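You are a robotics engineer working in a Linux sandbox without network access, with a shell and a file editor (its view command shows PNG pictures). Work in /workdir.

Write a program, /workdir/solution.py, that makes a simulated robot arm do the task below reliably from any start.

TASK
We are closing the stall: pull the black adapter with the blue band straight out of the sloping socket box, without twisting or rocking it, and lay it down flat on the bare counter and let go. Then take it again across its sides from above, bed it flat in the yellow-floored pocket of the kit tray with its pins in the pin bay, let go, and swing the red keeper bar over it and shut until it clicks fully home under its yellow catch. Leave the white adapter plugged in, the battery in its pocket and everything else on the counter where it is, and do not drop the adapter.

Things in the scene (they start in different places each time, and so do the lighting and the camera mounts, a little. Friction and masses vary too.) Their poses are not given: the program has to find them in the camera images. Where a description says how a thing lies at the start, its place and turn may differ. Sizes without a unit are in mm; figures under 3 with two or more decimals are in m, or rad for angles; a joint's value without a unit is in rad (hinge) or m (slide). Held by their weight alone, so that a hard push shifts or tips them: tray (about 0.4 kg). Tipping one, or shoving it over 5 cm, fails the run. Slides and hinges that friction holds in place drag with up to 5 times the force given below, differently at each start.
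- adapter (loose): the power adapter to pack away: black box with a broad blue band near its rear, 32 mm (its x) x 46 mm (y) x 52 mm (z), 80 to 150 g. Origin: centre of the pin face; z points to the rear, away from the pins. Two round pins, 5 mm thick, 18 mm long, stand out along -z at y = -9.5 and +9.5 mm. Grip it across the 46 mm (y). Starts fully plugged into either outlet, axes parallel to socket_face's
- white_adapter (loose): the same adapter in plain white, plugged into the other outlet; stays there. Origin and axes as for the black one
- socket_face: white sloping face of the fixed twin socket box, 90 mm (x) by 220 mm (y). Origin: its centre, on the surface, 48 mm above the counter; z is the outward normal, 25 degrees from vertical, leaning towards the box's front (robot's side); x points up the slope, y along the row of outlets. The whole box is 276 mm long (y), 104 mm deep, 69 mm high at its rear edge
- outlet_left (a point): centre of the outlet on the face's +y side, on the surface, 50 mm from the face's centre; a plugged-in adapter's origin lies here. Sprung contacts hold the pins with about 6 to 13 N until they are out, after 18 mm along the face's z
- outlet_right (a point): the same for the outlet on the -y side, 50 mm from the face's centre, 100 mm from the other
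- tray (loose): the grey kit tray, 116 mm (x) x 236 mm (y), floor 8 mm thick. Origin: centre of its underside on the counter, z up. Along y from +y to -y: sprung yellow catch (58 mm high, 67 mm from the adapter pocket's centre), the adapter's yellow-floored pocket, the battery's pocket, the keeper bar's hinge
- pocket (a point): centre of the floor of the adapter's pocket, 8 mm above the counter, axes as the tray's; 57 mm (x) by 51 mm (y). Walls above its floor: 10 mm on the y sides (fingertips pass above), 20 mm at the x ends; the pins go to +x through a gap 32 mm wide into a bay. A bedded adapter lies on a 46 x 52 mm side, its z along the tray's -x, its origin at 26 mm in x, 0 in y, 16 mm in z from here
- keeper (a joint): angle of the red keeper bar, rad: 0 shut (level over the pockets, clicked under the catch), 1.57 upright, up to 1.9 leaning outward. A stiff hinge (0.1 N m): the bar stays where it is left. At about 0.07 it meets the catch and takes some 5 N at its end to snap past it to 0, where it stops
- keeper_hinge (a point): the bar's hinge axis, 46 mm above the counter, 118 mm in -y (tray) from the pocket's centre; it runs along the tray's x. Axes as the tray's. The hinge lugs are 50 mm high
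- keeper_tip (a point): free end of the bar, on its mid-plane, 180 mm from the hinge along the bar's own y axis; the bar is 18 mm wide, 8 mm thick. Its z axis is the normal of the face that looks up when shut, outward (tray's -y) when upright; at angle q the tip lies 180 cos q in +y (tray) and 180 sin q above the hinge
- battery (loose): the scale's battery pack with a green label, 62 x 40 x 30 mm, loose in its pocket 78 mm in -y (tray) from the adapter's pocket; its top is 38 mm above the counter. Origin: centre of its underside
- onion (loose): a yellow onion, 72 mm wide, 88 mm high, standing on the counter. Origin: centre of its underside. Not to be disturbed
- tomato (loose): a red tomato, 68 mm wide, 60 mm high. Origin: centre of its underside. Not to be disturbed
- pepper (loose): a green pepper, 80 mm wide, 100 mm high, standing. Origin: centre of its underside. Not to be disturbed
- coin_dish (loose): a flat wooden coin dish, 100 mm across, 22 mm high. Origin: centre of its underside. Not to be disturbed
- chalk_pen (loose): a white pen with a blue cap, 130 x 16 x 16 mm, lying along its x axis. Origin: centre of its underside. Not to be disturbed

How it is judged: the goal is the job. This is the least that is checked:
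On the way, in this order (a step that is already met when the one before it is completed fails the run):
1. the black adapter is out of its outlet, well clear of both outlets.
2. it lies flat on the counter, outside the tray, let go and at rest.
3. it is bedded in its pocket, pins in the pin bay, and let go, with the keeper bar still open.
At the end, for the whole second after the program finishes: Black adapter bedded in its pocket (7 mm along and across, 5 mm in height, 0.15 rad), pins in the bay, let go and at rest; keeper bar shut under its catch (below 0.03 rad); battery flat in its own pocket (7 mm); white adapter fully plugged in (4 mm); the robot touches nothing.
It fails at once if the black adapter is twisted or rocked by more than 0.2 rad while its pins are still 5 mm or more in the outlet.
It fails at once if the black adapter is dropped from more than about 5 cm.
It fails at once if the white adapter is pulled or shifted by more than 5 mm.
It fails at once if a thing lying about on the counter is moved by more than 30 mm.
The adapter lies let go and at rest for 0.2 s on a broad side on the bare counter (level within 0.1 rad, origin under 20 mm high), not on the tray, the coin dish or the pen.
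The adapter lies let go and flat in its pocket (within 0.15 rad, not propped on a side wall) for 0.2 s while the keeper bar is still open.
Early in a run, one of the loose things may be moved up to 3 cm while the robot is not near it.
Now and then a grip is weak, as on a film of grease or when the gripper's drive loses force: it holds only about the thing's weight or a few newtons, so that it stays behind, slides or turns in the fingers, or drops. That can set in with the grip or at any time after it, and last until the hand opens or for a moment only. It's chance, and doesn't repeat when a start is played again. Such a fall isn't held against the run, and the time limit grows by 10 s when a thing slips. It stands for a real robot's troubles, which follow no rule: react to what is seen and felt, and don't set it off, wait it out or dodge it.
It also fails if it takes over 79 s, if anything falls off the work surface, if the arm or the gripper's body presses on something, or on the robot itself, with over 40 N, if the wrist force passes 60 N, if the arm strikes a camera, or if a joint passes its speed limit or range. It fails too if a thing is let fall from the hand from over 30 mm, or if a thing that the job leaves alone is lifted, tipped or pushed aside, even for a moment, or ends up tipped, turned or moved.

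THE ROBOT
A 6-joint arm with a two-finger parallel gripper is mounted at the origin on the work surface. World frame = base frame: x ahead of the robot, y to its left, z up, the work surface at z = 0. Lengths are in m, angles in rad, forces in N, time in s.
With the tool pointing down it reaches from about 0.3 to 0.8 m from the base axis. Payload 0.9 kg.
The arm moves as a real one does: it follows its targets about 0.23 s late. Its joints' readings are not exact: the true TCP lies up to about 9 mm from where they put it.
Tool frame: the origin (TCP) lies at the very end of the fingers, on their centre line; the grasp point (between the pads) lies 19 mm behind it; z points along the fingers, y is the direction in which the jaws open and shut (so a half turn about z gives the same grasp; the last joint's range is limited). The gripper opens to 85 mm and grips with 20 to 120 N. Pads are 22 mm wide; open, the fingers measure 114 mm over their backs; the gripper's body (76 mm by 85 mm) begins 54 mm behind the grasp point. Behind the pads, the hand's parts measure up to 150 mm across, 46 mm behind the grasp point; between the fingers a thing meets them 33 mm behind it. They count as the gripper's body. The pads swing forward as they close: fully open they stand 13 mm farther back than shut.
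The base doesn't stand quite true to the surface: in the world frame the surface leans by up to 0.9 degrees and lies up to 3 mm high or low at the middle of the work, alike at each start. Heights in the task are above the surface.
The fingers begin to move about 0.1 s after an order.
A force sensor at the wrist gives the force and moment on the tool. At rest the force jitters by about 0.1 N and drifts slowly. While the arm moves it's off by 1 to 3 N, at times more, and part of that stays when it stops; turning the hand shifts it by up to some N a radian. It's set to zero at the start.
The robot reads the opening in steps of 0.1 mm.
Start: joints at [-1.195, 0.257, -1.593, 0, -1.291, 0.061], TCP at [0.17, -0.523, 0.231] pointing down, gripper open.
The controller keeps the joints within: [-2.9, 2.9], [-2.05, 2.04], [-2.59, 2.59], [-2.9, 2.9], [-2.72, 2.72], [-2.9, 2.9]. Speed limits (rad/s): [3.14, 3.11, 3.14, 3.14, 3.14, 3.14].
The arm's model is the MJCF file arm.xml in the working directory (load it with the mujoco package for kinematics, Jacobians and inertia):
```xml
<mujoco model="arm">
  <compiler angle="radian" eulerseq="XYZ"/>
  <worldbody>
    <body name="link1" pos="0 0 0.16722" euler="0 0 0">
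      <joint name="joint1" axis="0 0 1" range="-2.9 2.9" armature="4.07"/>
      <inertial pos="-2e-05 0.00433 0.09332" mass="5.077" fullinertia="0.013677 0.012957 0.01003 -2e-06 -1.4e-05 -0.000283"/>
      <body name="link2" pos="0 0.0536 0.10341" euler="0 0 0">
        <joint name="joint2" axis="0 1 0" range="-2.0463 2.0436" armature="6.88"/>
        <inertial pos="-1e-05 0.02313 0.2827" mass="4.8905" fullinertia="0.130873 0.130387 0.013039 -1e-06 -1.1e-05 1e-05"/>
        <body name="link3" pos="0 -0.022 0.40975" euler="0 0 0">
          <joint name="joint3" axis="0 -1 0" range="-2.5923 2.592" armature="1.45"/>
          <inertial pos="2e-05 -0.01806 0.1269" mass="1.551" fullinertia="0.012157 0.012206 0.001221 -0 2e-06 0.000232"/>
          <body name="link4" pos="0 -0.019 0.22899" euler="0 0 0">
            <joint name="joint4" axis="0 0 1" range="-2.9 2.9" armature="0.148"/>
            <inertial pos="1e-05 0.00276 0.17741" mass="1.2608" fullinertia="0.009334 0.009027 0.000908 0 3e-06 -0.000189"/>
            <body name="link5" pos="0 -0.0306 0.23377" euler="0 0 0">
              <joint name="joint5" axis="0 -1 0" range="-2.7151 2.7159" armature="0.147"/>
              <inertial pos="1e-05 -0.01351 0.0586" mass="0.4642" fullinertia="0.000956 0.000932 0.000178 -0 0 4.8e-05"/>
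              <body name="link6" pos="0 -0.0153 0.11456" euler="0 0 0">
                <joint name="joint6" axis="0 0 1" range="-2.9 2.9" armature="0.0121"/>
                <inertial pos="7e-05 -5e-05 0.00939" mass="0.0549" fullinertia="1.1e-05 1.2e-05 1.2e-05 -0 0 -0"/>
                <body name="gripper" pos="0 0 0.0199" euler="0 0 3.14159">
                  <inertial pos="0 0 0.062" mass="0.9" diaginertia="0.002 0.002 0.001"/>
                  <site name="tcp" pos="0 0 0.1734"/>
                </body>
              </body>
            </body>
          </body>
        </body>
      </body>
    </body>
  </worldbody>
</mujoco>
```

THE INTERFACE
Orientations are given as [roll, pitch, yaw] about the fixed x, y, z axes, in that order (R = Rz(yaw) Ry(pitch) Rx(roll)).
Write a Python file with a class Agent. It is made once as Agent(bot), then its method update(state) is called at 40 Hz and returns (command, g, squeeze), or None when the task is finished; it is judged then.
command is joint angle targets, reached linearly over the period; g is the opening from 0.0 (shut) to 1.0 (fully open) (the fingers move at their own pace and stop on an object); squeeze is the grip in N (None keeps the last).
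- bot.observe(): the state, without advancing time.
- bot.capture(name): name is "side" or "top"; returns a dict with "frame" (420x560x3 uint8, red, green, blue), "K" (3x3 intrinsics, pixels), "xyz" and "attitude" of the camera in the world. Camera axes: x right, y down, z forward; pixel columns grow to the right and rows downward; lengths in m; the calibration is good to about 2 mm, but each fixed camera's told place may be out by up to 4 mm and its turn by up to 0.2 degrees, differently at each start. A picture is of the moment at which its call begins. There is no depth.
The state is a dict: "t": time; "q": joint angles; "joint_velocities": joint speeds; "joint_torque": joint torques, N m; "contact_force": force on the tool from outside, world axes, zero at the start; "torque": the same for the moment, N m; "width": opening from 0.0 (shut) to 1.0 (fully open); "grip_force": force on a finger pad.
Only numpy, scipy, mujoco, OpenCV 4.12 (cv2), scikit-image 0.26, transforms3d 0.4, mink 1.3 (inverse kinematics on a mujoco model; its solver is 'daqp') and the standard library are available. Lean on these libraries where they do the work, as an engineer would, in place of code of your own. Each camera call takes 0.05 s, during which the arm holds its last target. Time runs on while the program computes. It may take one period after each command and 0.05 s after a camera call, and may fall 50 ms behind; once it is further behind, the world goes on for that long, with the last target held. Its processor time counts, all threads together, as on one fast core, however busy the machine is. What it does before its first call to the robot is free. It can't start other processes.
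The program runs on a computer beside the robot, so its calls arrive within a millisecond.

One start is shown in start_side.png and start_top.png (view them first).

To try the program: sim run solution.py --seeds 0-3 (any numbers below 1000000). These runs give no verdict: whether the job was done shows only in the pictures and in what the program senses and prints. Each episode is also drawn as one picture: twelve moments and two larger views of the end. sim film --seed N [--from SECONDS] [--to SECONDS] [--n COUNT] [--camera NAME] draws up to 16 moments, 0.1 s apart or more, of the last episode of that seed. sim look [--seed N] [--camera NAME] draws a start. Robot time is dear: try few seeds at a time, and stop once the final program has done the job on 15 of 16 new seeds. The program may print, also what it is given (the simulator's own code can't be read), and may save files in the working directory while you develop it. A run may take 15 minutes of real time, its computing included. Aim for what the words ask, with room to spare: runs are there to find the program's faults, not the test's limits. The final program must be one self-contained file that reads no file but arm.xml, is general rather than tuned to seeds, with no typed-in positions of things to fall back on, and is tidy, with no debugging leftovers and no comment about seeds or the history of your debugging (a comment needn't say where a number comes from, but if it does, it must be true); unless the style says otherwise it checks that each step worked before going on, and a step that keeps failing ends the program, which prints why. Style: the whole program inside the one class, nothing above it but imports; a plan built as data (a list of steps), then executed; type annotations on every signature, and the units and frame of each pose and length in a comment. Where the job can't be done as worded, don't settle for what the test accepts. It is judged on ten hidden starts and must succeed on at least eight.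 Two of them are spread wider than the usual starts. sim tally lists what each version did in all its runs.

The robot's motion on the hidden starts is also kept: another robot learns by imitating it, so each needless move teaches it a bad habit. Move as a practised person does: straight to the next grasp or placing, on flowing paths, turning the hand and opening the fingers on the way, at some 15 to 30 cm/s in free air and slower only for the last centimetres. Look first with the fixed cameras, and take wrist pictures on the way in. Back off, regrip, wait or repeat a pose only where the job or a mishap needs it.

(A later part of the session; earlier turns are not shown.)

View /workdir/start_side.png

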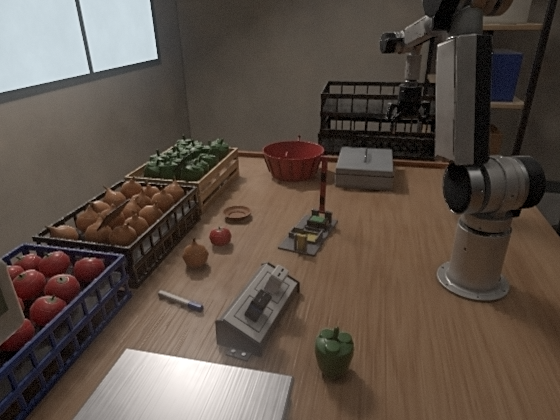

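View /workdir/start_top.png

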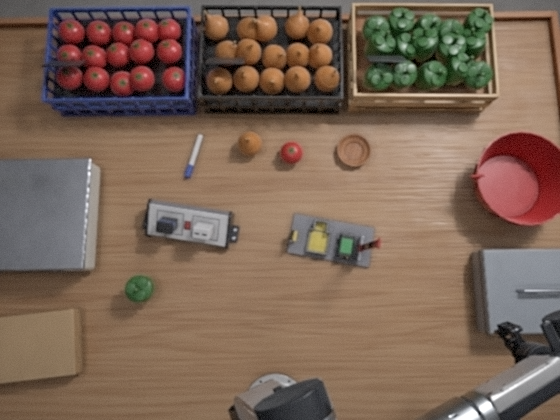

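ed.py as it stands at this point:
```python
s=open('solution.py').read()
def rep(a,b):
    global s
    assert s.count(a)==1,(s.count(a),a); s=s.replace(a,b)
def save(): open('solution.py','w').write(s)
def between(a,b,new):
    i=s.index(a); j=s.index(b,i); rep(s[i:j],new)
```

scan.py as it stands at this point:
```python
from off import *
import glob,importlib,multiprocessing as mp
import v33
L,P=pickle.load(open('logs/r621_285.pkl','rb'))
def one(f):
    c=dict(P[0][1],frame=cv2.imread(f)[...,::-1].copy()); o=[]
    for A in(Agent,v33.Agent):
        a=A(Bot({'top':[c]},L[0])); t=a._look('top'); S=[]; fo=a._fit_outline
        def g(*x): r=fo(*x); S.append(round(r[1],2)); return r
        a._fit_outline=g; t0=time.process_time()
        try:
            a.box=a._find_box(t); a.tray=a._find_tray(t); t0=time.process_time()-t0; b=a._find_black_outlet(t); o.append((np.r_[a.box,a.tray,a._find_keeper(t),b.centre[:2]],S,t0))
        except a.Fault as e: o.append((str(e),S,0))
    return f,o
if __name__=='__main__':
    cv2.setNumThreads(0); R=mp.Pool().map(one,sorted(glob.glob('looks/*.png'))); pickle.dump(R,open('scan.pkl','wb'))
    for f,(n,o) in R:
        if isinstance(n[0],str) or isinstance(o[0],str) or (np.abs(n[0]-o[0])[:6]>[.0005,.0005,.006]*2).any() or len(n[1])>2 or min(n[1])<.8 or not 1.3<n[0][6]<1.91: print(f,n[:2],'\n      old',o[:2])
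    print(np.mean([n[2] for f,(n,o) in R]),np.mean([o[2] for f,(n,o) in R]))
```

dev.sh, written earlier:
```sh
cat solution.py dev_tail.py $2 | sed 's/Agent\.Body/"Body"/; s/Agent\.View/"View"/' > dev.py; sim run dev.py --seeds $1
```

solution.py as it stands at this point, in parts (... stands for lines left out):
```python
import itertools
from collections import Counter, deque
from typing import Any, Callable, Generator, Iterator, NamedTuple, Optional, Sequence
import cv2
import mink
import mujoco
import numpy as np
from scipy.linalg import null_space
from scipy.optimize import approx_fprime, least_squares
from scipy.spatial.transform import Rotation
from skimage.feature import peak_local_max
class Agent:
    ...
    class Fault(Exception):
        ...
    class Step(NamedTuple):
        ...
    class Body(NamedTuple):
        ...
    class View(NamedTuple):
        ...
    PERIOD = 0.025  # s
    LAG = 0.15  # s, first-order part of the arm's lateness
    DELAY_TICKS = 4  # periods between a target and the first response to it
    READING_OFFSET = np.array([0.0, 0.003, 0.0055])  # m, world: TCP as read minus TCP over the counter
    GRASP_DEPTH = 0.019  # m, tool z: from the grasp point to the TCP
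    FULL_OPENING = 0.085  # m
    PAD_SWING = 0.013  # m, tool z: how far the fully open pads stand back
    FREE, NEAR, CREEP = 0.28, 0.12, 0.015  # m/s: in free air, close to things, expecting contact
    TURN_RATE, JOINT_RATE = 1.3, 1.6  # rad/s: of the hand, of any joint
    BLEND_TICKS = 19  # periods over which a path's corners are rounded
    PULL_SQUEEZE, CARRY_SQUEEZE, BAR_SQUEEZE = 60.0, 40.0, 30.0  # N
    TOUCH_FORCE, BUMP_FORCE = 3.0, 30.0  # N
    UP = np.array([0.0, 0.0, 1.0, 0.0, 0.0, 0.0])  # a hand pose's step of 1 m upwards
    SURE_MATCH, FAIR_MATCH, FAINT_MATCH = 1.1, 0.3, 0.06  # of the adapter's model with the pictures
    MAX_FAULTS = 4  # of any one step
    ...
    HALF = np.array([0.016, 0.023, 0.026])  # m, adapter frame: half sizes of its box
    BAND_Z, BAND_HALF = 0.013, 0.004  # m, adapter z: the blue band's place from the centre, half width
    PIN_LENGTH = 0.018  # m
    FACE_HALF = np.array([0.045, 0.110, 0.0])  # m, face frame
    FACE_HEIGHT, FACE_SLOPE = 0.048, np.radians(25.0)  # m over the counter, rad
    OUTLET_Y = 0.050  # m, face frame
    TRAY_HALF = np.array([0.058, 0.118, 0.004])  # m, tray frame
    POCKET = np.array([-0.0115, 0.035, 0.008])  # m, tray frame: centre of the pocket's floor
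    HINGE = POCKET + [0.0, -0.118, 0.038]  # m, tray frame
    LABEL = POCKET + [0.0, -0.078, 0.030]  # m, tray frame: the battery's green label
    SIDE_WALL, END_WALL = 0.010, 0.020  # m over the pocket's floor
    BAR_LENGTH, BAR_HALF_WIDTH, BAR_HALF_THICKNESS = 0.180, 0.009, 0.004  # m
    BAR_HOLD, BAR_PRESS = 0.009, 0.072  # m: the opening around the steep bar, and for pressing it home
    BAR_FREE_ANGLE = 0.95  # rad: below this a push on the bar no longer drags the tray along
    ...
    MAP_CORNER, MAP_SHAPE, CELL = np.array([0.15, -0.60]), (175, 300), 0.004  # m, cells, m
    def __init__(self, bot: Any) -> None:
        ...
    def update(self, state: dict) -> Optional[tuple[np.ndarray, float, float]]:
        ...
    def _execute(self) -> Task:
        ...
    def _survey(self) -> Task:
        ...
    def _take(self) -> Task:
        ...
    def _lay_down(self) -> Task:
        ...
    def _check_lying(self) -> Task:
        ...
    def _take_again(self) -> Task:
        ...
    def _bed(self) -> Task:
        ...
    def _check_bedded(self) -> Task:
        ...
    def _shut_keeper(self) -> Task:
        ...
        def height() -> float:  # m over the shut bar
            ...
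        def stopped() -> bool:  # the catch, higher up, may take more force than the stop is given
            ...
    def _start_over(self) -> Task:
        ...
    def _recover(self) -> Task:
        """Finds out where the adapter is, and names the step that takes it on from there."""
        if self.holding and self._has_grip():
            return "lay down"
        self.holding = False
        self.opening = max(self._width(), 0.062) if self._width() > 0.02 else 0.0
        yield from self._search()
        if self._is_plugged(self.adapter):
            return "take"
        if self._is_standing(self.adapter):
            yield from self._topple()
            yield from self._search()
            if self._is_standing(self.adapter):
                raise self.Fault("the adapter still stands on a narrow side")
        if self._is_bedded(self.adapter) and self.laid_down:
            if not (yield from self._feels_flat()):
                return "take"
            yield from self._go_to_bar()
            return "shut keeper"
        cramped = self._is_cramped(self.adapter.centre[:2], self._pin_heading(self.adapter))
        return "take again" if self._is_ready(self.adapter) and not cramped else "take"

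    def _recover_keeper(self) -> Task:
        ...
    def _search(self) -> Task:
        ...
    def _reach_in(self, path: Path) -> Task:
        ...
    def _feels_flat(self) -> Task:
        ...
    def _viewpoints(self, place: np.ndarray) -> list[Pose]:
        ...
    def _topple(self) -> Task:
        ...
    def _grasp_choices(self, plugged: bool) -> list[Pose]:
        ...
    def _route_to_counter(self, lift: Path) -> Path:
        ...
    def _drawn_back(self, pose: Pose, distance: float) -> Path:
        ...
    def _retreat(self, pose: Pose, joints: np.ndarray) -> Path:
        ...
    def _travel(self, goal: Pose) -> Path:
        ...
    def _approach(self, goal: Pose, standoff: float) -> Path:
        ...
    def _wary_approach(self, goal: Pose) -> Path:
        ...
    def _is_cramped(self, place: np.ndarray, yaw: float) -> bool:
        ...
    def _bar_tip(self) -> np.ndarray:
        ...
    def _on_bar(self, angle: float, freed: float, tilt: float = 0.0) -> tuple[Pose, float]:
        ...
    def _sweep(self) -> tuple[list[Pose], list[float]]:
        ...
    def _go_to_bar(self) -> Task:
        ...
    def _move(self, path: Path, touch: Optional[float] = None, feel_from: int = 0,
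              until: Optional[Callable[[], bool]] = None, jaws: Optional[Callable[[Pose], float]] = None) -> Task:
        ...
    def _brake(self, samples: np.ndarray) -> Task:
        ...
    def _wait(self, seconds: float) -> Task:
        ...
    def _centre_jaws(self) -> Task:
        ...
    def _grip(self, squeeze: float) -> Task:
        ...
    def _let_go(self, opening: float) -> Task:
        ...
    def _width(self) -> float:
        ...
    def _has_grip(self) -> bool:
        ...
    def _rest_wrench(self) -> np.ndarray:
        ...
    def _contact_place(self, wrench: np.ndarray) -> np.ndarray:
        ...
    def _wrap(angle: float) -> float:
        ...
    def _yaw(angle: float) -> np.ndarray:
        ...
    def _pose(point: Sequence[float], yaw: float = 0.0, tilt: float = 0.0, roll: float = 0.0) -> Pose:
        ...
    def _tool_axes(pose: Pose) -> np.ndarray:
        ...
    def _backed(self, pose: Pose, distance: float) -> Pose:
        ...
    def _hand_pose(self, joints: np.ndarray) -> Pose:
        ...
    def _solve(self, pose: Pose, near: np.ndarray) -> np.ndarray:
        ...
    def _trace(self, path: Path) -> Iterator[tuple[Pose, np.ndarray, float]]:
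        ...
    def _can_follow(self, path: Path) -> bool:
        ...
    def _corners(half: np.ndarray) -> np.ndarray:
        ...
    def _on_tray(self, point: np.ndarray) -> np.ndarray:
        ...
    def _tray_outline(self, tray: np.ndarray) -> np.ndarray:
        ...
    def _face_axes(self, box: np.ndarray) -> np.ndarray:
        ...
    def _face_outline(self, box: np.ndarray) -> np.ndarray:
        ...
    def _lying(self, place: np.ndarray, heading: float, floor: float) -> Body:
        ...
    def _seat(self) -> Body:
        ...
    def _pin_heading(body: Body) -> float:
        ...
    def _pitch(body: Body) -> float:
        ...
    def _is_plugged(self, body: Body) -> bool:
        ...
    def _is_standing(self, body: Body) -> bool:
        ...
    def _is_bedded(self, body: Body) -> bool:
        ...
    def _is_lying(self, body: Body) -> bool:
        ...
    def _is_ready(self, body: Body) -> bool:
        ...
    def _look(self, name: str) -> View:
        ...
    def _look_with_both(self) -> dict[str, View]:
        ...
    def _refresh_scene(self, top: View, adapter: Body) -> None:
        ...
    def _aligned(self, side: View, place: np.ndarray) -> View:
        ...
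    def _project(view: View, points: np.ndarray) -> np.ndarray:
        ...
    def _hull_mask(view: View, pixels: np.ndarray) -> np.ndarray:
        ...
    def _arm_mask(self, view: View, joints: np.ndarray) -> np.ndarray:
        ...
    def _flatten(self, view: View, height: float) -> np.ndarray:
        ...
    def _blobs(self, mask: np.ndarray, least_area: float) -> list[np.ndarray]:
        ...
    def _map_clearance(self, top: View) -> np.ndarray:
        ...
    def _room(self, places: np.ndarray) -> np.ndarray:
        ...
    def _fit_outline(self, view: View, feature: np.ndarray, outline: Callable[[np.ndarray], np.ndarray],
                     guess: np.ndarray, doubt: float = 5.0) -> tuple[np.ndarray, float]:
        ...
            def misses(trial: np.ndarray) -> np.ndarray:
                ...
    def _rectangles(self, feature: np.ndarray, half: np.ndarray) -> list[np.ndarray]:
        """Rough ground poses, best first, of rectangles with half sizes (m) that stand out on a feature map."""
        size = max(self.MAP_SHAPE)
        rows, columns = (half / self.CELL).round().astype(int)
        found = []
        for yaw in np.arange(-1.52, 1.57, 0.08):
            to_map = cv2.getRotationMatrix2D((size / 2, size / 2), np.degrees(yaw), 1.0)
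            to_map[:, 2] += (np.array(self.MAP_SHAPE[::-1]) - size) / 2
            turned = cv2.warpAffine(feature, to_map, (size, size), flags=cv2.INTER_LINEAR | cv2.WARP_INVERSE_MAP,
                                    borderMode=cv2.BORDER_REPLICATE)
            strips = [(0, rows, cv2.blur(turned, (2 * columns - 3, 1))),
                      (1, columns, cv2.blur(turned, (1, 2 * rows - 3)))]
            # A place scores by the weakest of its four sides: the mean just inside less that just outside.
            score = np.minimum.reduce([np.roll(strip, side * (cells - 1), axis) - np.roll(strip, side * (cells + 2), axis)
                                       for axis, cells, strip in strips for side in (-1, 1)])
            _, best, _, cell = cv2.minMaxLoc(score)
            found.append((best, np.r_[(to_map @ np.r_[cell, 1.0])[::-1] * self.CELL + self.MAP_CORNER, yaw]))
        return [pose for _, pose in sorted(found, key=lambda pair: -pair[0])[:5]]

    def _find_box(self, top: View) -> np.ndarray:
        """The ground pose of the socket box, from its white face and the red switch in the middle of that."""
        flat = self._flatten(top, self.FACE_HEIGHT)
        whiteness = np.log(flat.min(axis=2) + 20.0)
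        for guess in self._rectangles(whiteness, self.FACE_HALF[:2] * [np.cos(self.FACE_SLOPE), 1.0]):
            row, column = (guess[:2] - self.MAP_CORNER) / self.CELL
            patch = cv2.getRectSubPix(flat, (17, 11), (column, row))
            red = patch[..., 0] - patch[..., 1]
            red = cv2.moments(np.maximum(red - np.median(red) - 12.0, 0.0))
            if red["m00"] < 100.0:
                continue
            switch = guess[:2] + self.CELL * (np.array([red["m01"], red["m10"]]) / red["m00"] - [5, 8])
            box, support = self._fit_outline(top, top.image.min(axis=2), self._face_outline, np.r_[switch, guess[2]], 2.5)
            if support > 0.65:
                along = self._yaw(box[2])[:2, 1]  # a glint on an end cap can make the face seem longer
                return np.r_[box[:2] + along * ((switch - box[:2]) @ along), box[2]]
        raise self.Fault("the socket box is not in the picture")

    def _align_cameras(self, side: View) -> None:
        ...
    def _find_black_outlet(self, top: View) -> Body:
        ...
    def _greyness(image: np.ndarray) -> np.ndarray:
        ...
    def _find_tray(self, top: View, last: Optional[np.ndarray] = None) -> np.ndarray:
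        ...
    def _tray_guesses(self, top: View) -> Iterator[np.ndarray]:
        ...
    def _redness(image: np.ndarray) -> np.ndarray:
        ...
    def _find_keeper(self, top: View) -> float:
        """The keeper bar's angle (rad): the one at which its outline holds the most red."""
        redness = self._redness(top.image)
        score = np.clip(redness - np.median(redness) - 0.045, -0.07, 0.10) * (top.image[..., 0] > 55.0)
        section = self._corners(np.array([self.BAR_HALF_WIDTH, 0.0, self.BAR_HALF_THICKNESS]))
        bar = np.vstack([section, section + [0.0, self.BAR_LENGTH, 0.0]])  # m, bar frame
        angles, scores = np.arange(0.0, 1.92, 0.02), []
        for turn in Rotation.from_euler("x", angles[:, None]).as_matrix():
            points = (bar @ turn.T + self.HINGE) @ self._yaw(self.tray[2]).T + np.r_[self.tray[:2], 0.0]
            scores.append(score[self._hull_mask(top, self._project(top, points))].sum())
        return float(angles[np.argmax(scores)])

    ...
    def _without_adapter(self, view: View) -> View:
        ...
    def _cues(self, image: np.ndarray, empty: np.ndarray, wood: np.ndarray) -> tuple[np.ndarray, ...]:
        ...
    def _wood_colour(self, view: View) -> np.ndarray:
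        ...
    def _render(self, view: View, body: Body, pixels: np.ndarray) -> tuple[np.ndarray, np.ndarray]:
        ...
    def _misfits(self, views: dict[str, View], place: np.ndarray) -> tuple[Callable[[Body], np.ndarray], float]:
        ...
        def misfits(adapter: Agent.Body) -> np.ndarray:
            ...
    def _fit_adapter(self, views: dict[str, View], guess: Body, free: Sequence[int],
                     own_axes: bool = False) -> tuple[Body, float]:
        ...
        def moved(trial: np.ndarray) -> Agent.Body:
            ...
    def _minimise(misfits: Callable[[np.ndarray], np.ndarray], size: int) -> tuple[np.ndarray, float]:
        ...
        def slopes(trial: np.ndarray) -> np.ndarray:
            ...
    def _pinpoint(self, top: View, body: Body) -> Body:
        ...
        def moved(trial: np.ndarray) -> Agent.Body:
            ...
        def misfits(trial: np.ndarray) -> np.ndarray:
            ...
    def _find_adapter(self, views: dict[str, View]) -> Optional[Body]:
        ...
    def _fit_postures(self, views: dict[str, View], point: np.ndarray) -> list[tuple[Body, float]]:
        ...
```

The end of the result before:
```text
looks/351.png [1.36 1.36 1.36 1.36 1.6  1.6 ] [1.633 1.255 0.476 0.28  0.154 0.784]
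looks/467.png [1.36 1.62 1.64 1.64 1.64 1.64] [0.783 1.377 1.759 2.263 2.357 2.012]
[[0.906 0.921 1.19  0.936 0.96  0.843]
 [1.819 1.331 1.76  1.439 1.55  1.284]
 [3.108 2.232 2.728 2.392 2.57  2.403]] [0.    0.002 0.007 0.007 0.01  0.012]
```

```bash
cd /workdir && python - <<'E'
from ed import *
rep('np.clip(redness - np.median(redness) - 0.045, -0.07, 0.10)','np.clip(redness - np.median(redness) - 0.02, -0.02, 0.10)')
rep('''            score = np.minimum.reduce([np.roll(strip, side * (cells - 1), axis) - np.roll(strip, side * (cells + 2), axis)
                                       for axis, cells, strip in strips for side in (-1, 1)])
            _, best, _, cell = cv2.minMaxLoc(score)''','''            sides = [np.roll(strip, sign * (cells - 1), axis) - np.roll(strip, sign * (cells + 2), axis)
                     for axis, cells, strip in strips for sign in (-1, 1)]
            _, best, _, cell = cv2.minMaxLoc(np.min(sides, axis=0))''')
between('''            row, column = (guess[:2]''','''        raise self.Fault("the socket box is not''','''            row, column = (guess[:2] - self.MAP_CORNER) / self.CELL
            red, green, _ = cv2.split(cv2.getRectSubPix(flat, (17, 11), (column, row)))
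            spot = cv2.moments(np.maximum(red - green - np.median(red - green) - 12.0, 0.0))
            if spot["m00"] < 100.0:
                continue
            guess[:2] += self.CELL * (np.array([spot["m01"], spot["m10"]]) / spot["m00"] - [5, 8])
            box, support = self._fit_outline(top, top.image.min(axis=2), self._face_outline, guess, 2.5)
            if support > 0.65:
                # A glint on an end cap makes the face seem longer, so along the row the switch counts.
                along = self._yaw(box[2])[:, 1]
                return box + along * ((guess - box) @ along)
''')
save()
E
awk 'length>120{print FNR": "length}' solution.py; python scan.py | grep -v "^  " | grep -c "'"; python - <<'E'
import pickle,numpy as np
R=pickle.load(open('/workdir/scan.pkl','rb')); X=np.array([n[0] for f,(n,o) in R]); N=np.array([f[6:9] for f,_ in R])
r=np.hypot(X[:,7],X[:,8]); i=np.argsort(-r)[:6]; print(N[i],r[i])
r=np.hypot(X[:,3],X[:,4]); i=np.argsort(r); print(N[i[:3]],r[i[:3]],N[i[-3:]],r[i[-3:]])
r=X[:,1]-X[:,4]; i=np.argsort(r)[:3]; print(N[i],r[i])
E
python kin.py 150 | grep -v ^ok
```

```text
0
['430' '435' '345' '314' '474' '397'] [0.69885579 0.69546277 0.69253736 0.69192159 0.68072295 0.67916867]
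['351' '361' '471'] [0.42293403 0.43468231 0.43606202] ['330' '412' '314'] [0.68314102 0.68358456 0.70029998]
['471' '312' '418'] [0.21084428 0.23701527 0.26664941]
BAD 72 r0.69 tray[ 0.423 -0.218 -0.171] lay[0.53  0.04  0.567] cpu0.04,0.04  v2.12 j4 1.91 err0.0000 T18.7
BAD 79 r0.69 tray[ 0.4   -0.346 -0.337] lay[ 0.55  -0.05   0.567] cpu0.03,0.16  v2.10 j4 1.80 err0.0000 T18.9
BAD 117 r0.69 tray[ 0.495 -0.231 -0.178] lay[0.53  0.03  0.567] cpu0.03,0.05  v2.16 j4 1.95 err0.0000 T18.7
BAD 28 r0.74 tray[ 0.399 -0.356 -0.154] lay[ 0.45  -0.16   0.794] cpu0.06,0.01  v2.16 j4 2.27 err0.0000 T20.8
BAD 98 r0.81 tray[ 0.474 -0.347 -0.135] FAULT no grasp
145 150
```

```bash
cd /workdir && sh dev.sh 430,314,471,467,351,301
```

```text
seed 430: ran (41.68 s, 0.36 s of it while the program computed)
  peaks (forces smoothed over 0.04 s; joint_speed as a share of its limit): {'wrist_N': 27.22, 'joint_speed': 0.66}
  printed:
    [0.0 survey] [0.3 take] centred 0.0 [5.5 lay down] touch z 21.8 at [ 81. -14.] [-2.8  0.6 14.9] [9.8 check lying] fit [-1.6  3.3  0. ] -0.003 1.25 tray [ 530.  -252.9   44.9]
    pin [-1.4  4.4] 0.012 [11.2 take again] [12.8 bed] 13.5 s, bed: the adapter slipped out of the fingers
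    [13.5 recover] pin [-3.1  4.3] 0.005 found (array([ 0.437, -0.057,  0.016]), 'up', array([ 1., -0.,  0.]), 'head', 0.04) 0.26
    [15.0 take] [21.3 lay down] touch z 25.6 at [ -3. -13.] [-2.   2.4 19.5] [25.1 check lying] fit [-0.9  4.8  0. ] -0.003 1.37 tray [ 529.9 -252.7   43.5]
    pin [-0.3  5.9] 0.02 [26.4 take again] [28.2 bed] touch z 37.8 at [ 7. -1.] [-2.4  1.1  9.4] [31.9 check bedded] fit [-0.  -0.5  0. ] 0.0 0.54 tray [ 529.9 -252.7   43.5]
    [34.1 shut keeper] touch z 60.9 at [16. 14.] [-1.7 -2.5  3.5] 38.5 s: the adapter is bedded and the keeper bar is shut.
    END tray moved [ 0.6  4.5 -8. ] 0.97 bar 0.08 keeperF 12.6
    logs/r650_267.pkl
seed 314: ran (26.65 s, 0.12 s of it while the program computed)
  peaks (forces smoothed over 0.04 s; joint_speed as a share of its limit): {'wrist_N': 11.62, 'joint_speed': 0.49}
  printed:
    [0.0 survey] [0.2 take] centred 1.4 [5.7 lay down] touch z 25.8 at [63.  1.] [-1.6  0.7  8.9] [9.7 check lying] fit [-0.8  0.7  0. ] 0.038 1.34 tray [ 654.8 -214.3   19.3]
    pin [-1.4  1.6] 0.043 [10.9 take again] [12.6 bed] touch z 38.2 at [-19.  -9.] [0.  0.1 7.1] [16.2 check bedded] fit [-0.5 -2.2  0. ] 0.0 0.66 tray [ 654.8 -214.3   19.3]
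    [18.5 shut keeper] touch z 60.9 at [ 39. -61.] [-3.3 -0.6  2.1] 23.0 s: the adapter is bedded and the keeper bar is shut.
    END tray moved [-0.5  0.2  1.1] 0.97 bar 0.02 keeperF 11.0
    logs/r654_168.pkl
seed 471: ran (26.19 s, 0.19 s of it while the program computed)
  peaks (forces smoothed over 0.04 s; joint_speed as a share of its limit): {'wrist_N': 28.68, 'joint_speed': 0.46}
  printed:
    [0.0 survey] [0.3 take] centred 0.0 [5.3 lay down] touch z 26.4 at [78. 16.] [-1.9  0.3  5.1] [9.0 check lying] fit [4.6 2.  0. ] -0.003 1.39 tray [ 447.6 -105.   136.9]
    pin [5.2 1.8] 0.004 [10.3 take again] [12.3 bed] touch z 37.6 at [2. 4.] [-4.4  1.  27.1] [16.4 check bedded] fit [-0.4  2.1  0. ] 0.0 0.57 tray [ 447.6 -105.   136.9]
    [18.7 shut keeper] touch z 60.4 at [ 23. -28.] [-2.9 -1.7  5.8] 23.3 s: the adapter is bedded and the keeper bar is shut.
    END tray moved [ 0.1 -0.6  2.2] 0.88 bar 0.16 keeperF 13.3
    logs/r635_115.pkl
seed 467: ran (27.21 s, 0.13 s of it while the program computed)
  peaks (forces smoothed over 0.04 s; joint_speed as a share of its limit): {'wrist_N': 20.22, 'joint_speed': 0.48}
  printed:
    [0.0 survey] [0.3 take] centred 0.0 [4.8 lay down] touch z 23.7 at [ 50. -10.] [-1.5  0.5  8.9] [9.0 check lying] fit [-1.2  2.9  0. ] -0.011 1.53 tray [ 477.9 -192.6  297. ]
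    pin [-1.   0.4] -0.058 [10.4 take again] [12.4 bed] touch z 47.7 at [ 8. 40.] [-1.1 -0.4  7.5] touch z 37.8 at [  1. -21.] [-2.9  2.3 12.6] [17.4 check bedded] fit [0.1 1.8 0. ] 0.0 0.61 tray [ 477.9 -192.6  297. ]
    [19.7 shut keeper] touch z 60.7 at [ -5. -52.] [-1.2 -1.9  2.7] 24.3 s: the adapter is bedded and the keeper bar is shut.
    END tray moved [ -3.1   9.2 -16.8] 0.96 bar 0.1 keeperF 13.2
    logs/r490_160.pkl
seed 351: ran (24.72 s, 0.15 s of it while the program computed)
  peaks (forces smoothed over 0.04 s; joint_speed as a share of its limit): {'wrist_N': 22.1, 'joint_speed': 0.51}
  printed:
    [0.0 survey] [0.3 take] centred 6.0 [5.0 lay down] touch z 25.5 at [ 62. -25.] [-2.8  1.  11.4] [8.6 check lying] fit [-1.  -4.7  0. ] 0.002 1.32 tray [ 407.9 -208.9  170.2]
    pin [-1.3 -5.1] -0.007 [9.7 take again] [11.3 bed] touch z 38.3 at [  0. -21.] [-0.1  1.1  5.9] [15.1 check bedded] fit [0.3 1.3 0. ] 0.0 0.6 tray [ 407.9 -208.9  170.2]
    [17.4 shut keeper] touch z 60.8 at [ 47. -94.] [-3.4 -0.7  1.8] 21.9 s: the adapter is bedded and the keeper bar is shut.
    END tray moved [-0.3  5.2 -7.4] 0.98 bar 0.18 keeperF 12.5
    logs/r549_175.pkl
seed 301: ran (25.53 s, 0.13 s of it while the program computed)
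  peaks (forces smoothed over 0.04 s; joint_speed as a share of its limit): {'wrist_N': 19.11, 'joint_speed': 0.5}
  printed:
    [0.0 survey] [0.3 take] centred 5.1 [5.1 lay down] touch z 24.4 at [ 48. -20.] [-2.3  1.6 16.1] [9.0 check lying] fit [ 0.5 -4.5  0. ] -0.015 1.37 tray [ 522.3 -316.4  278. ]
    pin [ 0.4 -5.2] -0.019 [10.2 take again] [11.9 bed] touch z 38.6 at [ -9. -17.] [-0.   1.6  6.8] [15.8 check bedded] fit [3.7 8.3 0. ] 0.0 0.17 tray [ 522.3 -316.4  278. ]
    [18.0 shut keeper] touch z 61.2 at [-72. -74.] [ 0.2 -0.7  1.2] 22.3 s: the adapter is bedded and the keeper bar is shut.
    END tray moved [-1.5  4.4 -7.7] 1.0 bar 0.0 keeperF 11.6
    logs/r438_248.pkl
seed 301 drawn, picture: /workdir/pics/film_76_301.png
seed 314 drawn, picture: /workdir/pics/film_76_314.png
seed 351 drawn, picture: /workdir/pics/film_76_351.png
seed 430 drawn, picture: /workdir/pics/film_76_430.png
seed 467 drawn, picture: /workdir/pics/film_76_467.png
seed 471 drawn, picture: /workdir/pics/film_76_471.png
6 run
```

```bash
cd /workdir && python - <<'E'
from ed import *
rep('''        cramped = self._is_cramped(self.adapter.centre[:2], self._pin_heading(self.adapter))
''','''        strayed = np.linalg.norm(self.adapter.centre[:2] - self.released[:2]) > 0.02
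        cramped = strayed and self._is_cramped(self.adapter.centre[:2], self._pin_heading(self.adapter))
''')
save()
E
awk 'length>120{print FNR": "length}' solution.py; grep -n "dbg\|print(" solution.py; sed -n 176,200p solution.py; sed -n 312,432p solution.py; sed -n '/def _rectangles/,/def _find_keeper/p' solution.py; sim run solution.py --seeds 600-607
```

```text
156:                print(f"{self.state['t']:.1f} s, {step.name}: {fault}")
159:                    print(f"Giving up: '{step.name}' keeps failing.")
162:        print(f"{self.state['t']:.1f} s: the adapter is bedded and the keeper bar is shut.")
        self.wood = {name: self._wood_colour(view) for name, view in self.empty_views.items()}
        self.clearance = self._map_clearance(top)
        yield

    def _take(self) -> Task:
        """Grips the adapter, wherever it is, so that a turn about the jaws will lay it flat."""
        plugged = self._is_plugged(self.adapter)
        grasps = self._grasp_choices(plugged)
        paths = (self._approach(grasp, 0.07) if plugged else self._wary_approach(grasp) for grasp in grasps)
        path = next((path for path in paths if self._can_follow(path)), None)
        if path is None:
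            raise self.Fault("the adapter is out of reach")
        self.opening = 0.066 if self._is_lying(self.adapter) else 0.070
        if plugged:
            if (yield from self._move(path, touch=8.0, feel_from=len(path) - 2)) is not None:
                raise self.Fault("the fingers met something on the way to the adapter")
            top = self._look("top")
            self.tray = self._find_tray(top, self.tray)
            self._refresh_scene(top, self.adapter)
            yield from self._centre_jaws()
        else:
            yield from self._reach_in(path)
        yield from self._grip(self.PULL_SQUEEZE if plugged else self.CARRY_SQUEEZE)

    def _lay_down(self) -> Task:

    # ------------------------------------------------------------------ recovering from faults

    def _start_over(self) -> Task:
        yield from self._wait(0.2)
        return "survey"

    def _recover(self) -> Task:
        """Finds out where the adapter is, and names the step that takes it on from there."""
        if self.holding and self._has_grip():
            return "lay down"
        self.holding = False
        self.opening = max(self._width(), 0.062) if self._width() > 0.02 else 0.0
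        yield from self._search()
        if self._is_plugged(self.adapter):
            return "take"
        if self._is_standing(self.adapter):
            yield from self._topple()
            yield from self._search()
            if self._is_standing(self.adapter):
                raise self.Fault("the adapter still stands on a narrow side")
        if self._is_bedded(self.adapter) and self.laid_down:
            if not (yield from self._feels_flat()):
                return "take"
            yield from self._go_to_bar()
            return "shut keeper"
        strayed = np.linalg.norm(self.adapter.centre[:2] - self.released[:2]) > 0.02
        cramped = strayed and self._is_cramped(self.adapter.centre[:2], self._pin_heading(self.adapter))
        return "take again" if self._is_ready(self.adapter) and not cramped else "take"

    def _recover_keeper(self) -> Task:
        """Draws back, finds the tray and the bar anew, and returns to the bar."""
        self.opening = max(self._width(), 0.044)
        yield from self._move([(self._backed(self.pose, 0.05), self.NEAR)])
        yield from self._move(self._travel(self._viewpoints(self.tray[:2])[0]))
        top = self._look("top")
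        self.tray = self._find_tray(top, self.tray)
        self.keeper = max(self._find_keeper(top), 0.1)
        yield from self._go_to_bar()
        return "shut keeper"

    def _search(self) -> Task:
        """Looks for the adapter: first in its outlet, then with the arm drawn out of the way."""
        if self._is_plugged(self.adapter):
            yield from self._wait(0.2)
            seen, match = self._fit_adapter(self._look_with_both(), self.outlet, free=(2,), own_axes=True)
            if match > self.FAINT_MATCH and self._is_plugged(seen):
                self.adapter = seen
                return
        for viewpoint in self._viewpoints(self.pose[:2])[:3]:
            yield from self._move(self._travel(viewpoint))
            views = self._look_with_both()
            self.tray = self._find_tray(views["top"], self.tray)
            seen = self._find_adapter(views)
            if seen is not None:
                self.adapter = seen
                return
        raise self.Fault("the adapter is nowhere to be seen")

    def _reach_in(self, path: Path) -> Task:
        """Follows a path down to a stray adapter, leaning the hand away from whatever is in the way."""
        grasp = path[-1][0]
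        left = self._yaw(grasp[3])[:, 1]
        for lean in (0.2, 0.4, 0.0):  # rad, for the next try
            touch = yield from self._move(path, touch=4.0, feel_from=len(path) - 2)
            if touch is None:
                return
            above = self.pose[2] - grasp[2]
            if above < 0.010:  # deep enough, once the pads have room to swing
                yield from self._move([(self.pose + 0.004 * self.UP, self.NEAR)])
                return
            side = np.sign(touch @ left)
            goal = grasp + self._pose(-0.003 * side * left, roll=side * lean) + 0.02 * lean * self.UP
            path = [(self.pose + 0.012 * self.UP, 0.05), (self._backed(goal, above + 0.01), 0.05), (goal, self.CREEP)]
            self.opening = 0.060
        raise self.Fault("there is no room for the fingers beside the adapter")

    def _feels_flat(self) -> Task:
        """Touches the top of the adapter in its pocket, and returns whether it lies on the floor."""
        flat = self._pose(self._seat().centre + self.hand_shift, self.tray[2])
        flat[2] += self.HALF[0] + self.GRASP_DEPTH
        self.opening = 0.0
        path = self._wary_approach(flat - 0.004 * self.UP)
        yield from self._move(path, touch=self.TOUCH_FORCE, feel_from=len(path) - 2)
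        above = self._hand_pose(self.state["q"])[2] - flat[2]
        self.adapter = self._lying(self.adapter.centre[:2], self.tray[2], self.POCKET[2] + max(above, 0.0))
        return above < 0.003

    def _viewpoints(self, place: np.ndarray) -> list[Pose]:
        """Hand poses drawn in towards the base, first those that best uncover a place (m, world x and y)."""
        top, own_bearing = self.empty_views["top"], np.arctan2(place[1], place[0])
        around = np.mgrid[-0.12:0.121:0.03, -0.09:0.091:0.03, 0:1].reshape(3, -1).T + np.r_[place, 0.02]
        columns, rows = np.clip(self._project(top, around), 0, np.array(top.hidden.shape[::-1]) - 1).astype(int).T
        rated = []
        for turn in (0.0, -0.45, 0.45, -0.9, 0.9):
            bearing = np.clip(own_bearing + turn, -1.1, 0.9)
            pose = self._pose([0.28 * np.cos(bearing), 0.28 * np.sin(bearing), 0.20], bearing)
            *_, (_, joints, _) = self._trace([(pose, self.FREE)])
            rated.append((self._arm_mask(top, joints)[rows, columns].mean() + 0.1 * abs(turn), pose))
        return [pose for _, pose in sorted(rated, key=lambda pair: pair[0])]

    def _topple(self) -> Task:
        """Takes an adapter that stands on a narrow side by its top, and tips it over onto a broad one."""
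        centre, axes = self.adapter.centre + self.hand_shift, self.adapter.axes
        # m, of the grasp point over the counter: with the pins to one side, a fingertip has to stay above them
        height = 2 * centre[2] + (0.009 if abs(axes[2, 1]) > 0.7 else 0.0)
        ways = [sign * axes[:2, 0] / np.linalg.norm(axes[:2, 0]) for sign in (1.0, -1.0)]
        ways.sort(key=lambda way: -self._room(centre[:2] + np.outer([0.04, 0.08, 0.12], way)).min())
        for way in ways:
            heading = np.arctan2(way[1], way[0])
            yaw = self.pose[3] + self._wrap(2 * (heading - self.pose[3])) / 2
            arc = []
            for angle in np.linspace(0.0, 0.9, 4):  # rad, about its lower edge
                along = self.HALF[0] * (1 - np.cos(angle)) + height * np.sin(angle)
                level = self.HALF[0] * np.sin(angle) + height * np.cos(angle)
                arc.append(self._pose([*centre[:2] + along * way, level], yaw, -angle * np.cos(yaw - heading)))
            approach = self._wary_approach(arc[0])
            tip_over = [*((pose + 0.018 * self.UP, 0.06) for pose in arc), (arc[-1] - 0.012 * self.UP, self.CREEP)]
            if self._can_follow([*approach, *tip_over]):
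                self.opening = 0.078
                yield from self._reach_in(approach)
    def _rectangles(self, feature: np.ndarray, half: np.ndarray) -> list[np.ndarray]:
        """Rough ground poses, best first, of rectangles with half sizes (m) that stand out on a feature map."""
        size = max(self.MAP_SHAPE)
        rows, columns = (half / self.CELL).round().astype(int)
        found = []
        for yaw in np.arange(-1.52, 1.57, 0.08):
            to_map = cv2.getRotationMatrix2D((size / 2, size / 2), np.degrees(yaw), 1.0)
            to_map[:, 2] += (np.array(self.MAP_SHAPE[::-1]) - size) / 2
            turned = cv2.warpAffine(feature, to_map, (size, size), flags=cv2.INTER_LINEAR | cv2.WARP_INVERSE_MAP,
                                    borderMode=cv2.BORDER_REPLICATE)
            strips = [(0, rows, cv2.blur(turned, (2 * columns - 3, 1))),
                      (1, columns, cv2.blur(turned, (1, 2 * rows - 3)))]
            # A place scores by the weakest of its four sides: the mean just inside less that just outside.
            sides = [np.roll(strip, sign * (cells - 1), axis) - np.roll(strip, sign * (cells + 2), axis)
                     for axis, cells, strip in strips for sign in (-1, 1)]
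            _, best, _, cell = cv2.minMaxLoc(np.min(sides, axis=0))
            found.append((best, np.r_[(to_map @ np.r_[cell, 1.0])[::-1] * self.CELL + self.MAP_CORNER, yaw]))
        return [pose for _, pose in sorted(found, key=lambda pair: -pair[0])[:5]]

    def _find_box(self, top: View) -> np.ndarray:
        """The ground pose of the socket box, from its white face and the red switch in the middle of that."""
        flat = self._flatten(top, self.FACE_HEIGHT)
        whiteness = np.log(flat.min(axis=2) + 20.0)
        for guess in self._rectangles(whiteness, self.FACE_HALF[:2] * [np.cos(self.FACE_SLOPE), 1.0]):
            row, column = (guess[:2] - self.MAP_CORNER) / self.CELL
            red, green, _ = cv2.split(cv2.getRectSubPix(flat, (17, 11), (column, row)))
            spot = cv2.moments(np.maximum(red - green - np.median(red - green) - 12.0, 0.0))
            if spot["m00"] < 100.0:
                continue
            guess[:2] += self.CELL * (np.array([spot["m01"], spot["m10"]]) / spot["m00"] - [5, 8])
            box, support = self._fit_outline(top, top.image.min(axis=2), self._face_outline, guess, 2.5)
            if support > 0.65:
                # A glint on an end cap makes the face seem longer, so along the row the switch counts.
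                along = self._yaw(box[2])[:, 1]
                return box + along * ((guess - box) @ along)
        raise self.Fault("the socket box is not in the picture")

    def _align_cameras(self, side: View) -> None:
        """Notes how far the side camera sees the tray and the socket box from where the top one has them."""
        things = [(self.tray, self._greyness(side.image), self._tray_outline),
                  (self.box, side.image.min(axis=2), self._face_outline)]
        for index, (pose, feature, outline) in enumerate(things):
            fit, support = self._fit_outline(side, feature, outline, pose)
            by_side, by_top = (outline(one).mean(axis=0) for one in (fit if support > 0.5 else pose, pose))
            self.side_shifts[index] = self._project(side, by_side) - self._project(side, by_top)
        # At the box, across the side camera's sight, the hand aims half way between the two.
        across = np.cross(by_top - side.eye, [0.0, 0.0, 1.0])
        self.hand_shift = 0.5 * across * ((by_side - by_top) @ across) / (across @ across)

    def _find_black_outlet(self, top: View) -> Body:
        """The black adapter, plugged into the outlet over which the picture is darker."""
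        axes, middle = self._face_axes(self.box), np.r_[self.box[:2], self.FACE_HEIGHT]
        centres = middle + np.array([[0.0, y, self.HALF[2]] for y in (self.OUTLET_Y, -self.OUTLET_Y)]) @ axes.T
        outlines = [self._project(top, centre + self._corners(self.HALF) @ axes.T) for centre in centres]
        # Its rear may glint as brightly as the white one's, but then its sides are still dark.
        shades = [np.percentile(top.image[self._hull_mask(top, outline)], 30) for outline in outlines]
        if min(shades) > 0.9 * max(shades):
            raise self.Fault("neither outlet holds a black adapter")
        return self.Body(centres[np.argmin(shades)], axes)

    @staticmethod
    def _greyness(image: np.ndarray) -> np.ndarray:
        """About 0 on anything grey, about -0.25 on wood, in light or shade."""
        return (image[..., 2] - image[..., 0]) / (image[..., 2] + image[..., 0] + 5.0)

    def _find_tray(self, top: View, last: Optional[np.ndarray] = None) -> np.ndarray:
        """The ground pose of the tray. If it is too much hidden, the last known pose stands."""
        greyness = self._greyness(top.image)
        for guess in itertools.chain([] if last is None else [last], self._tray_guesses(top)):
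            tray, support = self._fit_outline(top, greyness, self._tray_outline, guess)
            if support > 0.65:
                return tray
        if last is None:
            raise self.Fault("the tray is not in the picture")
        return last

    def _tray_guesses(self, top: View) -> Iterator[np.ndarray]:
        """Rough ground poses of grey rectangles that hold the battery's green label."""
        greyness = self._greyness(self._flatten(top, self.TRAY_HALF[2]))
        for pose in self._rectangles(np.minimum(greyness, 0.0), self.TRAY_HALF[:2]):
            for yaw in (pose[2], self._wrap(pose[2] + np.pi)):
                label = self._project(top, self._yaw(yaw) @ self.LABEL + np.r_[pose[:2], 0.0])
                red, green, blue = cv2.getRectSubPix(top.image, (7, 7), label.tolist()).mean(axis=(0, 1))
                if green > max(red, blue) + 10.0:
                    yield np.r_[pose[:2], yaw]

    @staticmethod
    def _redness(image: np.ndarray) -> np.ndarray:
        """About 0 on wood and on anything grey, 0.1 and more on red."""
        red, green, blue = cv2.split(image)
        return (red + blue - 2 * green) / (red + green + blue + 15.0)

    def _find_keeper(self, top: View) -> float:
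seed 600: ran (24.12 s, 0.17 s of it while the program computed)
  peaks (forces smoothed over 0.04 s; joint_speed as a share of its limit): {'wrist_N': 19.76, 'joint_speed': 0.5}
  printed:
    22.8 s: the adapter is bedded and the keeper bar is shut.
seed 601: ran (24.71 s, 0.16 s of it while the program computed)
  peaks (forces smoothed over 0.04 s; joint_speed as a share of its limit): {'wrist_N': 11.31, 'joint_speed': 0.46}
  printed:
    23.4 s: the adapter is bedded and the keeper bar is shut.
seed 602: ran (28.25 s, 0.23 s of it while the program computed)
  peaks (forces smoothed over 0.04 s; joint_speed as a share of its limit): {'wrist_N': 23.19, 'joint_speed': 0.47}
  printed:
    12.5 s, bed: the adapter slipped out of the fingers
    26.9 s: the adapter is bedded and the keeper bar is shut.
seed 603: ran (24.32 s, 0.27 s of it while the program computed)
  peaks (forces smoothed over 0.04 s; joint_speed as a share of its limit): {'wrist_N': 14.84, 'joint_speed': 0.5}
  printed:
    23.0 s: the adapter is bedded and the keeper bar is shut.
seed 604: ran (24.41 s, 0.13 s of it while the program computed)
  peaks (forces smoothed over 0.04 s; joint_speed as a share of its limit): {'wrist_N': 13.79, 'joint_speed': 0.41}
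  printed:
    23.1 s: the adapter is bedded and the keeper bar is shut.
seed 605: ran (23.86 s, 0.16 s of it while the program computed)
  peaks (forces smoothed over 0.04 s; joint_speed as a share of its limit): {'wrist_N': 14.37, 'joint_speed': 0.5}
  printed:
    22.6 s: the adapter is bedded and the keeper bar is shut.
seed 606: ran (30.2 s, 0.28 s of it while the program computed)
  peaks (forces smoothed over 0.04 s; joint_speed as a share of its limit): {'wrist_N': 17.62, 'joint_speed': 0.64}
  printed:
    14.0 s, bed: the adapter slipped out of the fingers
    28.9 s: the adapter is bedded and the keeper bar is shut.
seed 607: ran (24.27 s, 0.12 s of it while the program computed)
  peaks (forces smoothed over 0.04 s; joint_speed as a share of its limit): {'wrist_N': 15.86, 'joint_speed': 0.49}
  printed:
    23.0 s: the adapter is bedded and the keeper bar is shut.
seed 600 drawn, picture: /workdir/pics/film_84_600.png
seed 601 drawn, picture: /workdir/pics/film_84_601.png
seed 602 drawn, picture: /workdir/pics/film_84_602.png
seed 603 drawn, picture: /workdir/pics/film_84_603.png
seed 604 drawn, picture: /workdir/pics/film_84_604.png
seed 605 drawn, picture: /workdir/pics/film_84_605.png
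seed 606 drawn, picture: /workdir/pics/film_84_606.png
seed 607 drawn, picture: /workdir/pics/film_84_607.png
8 run
```

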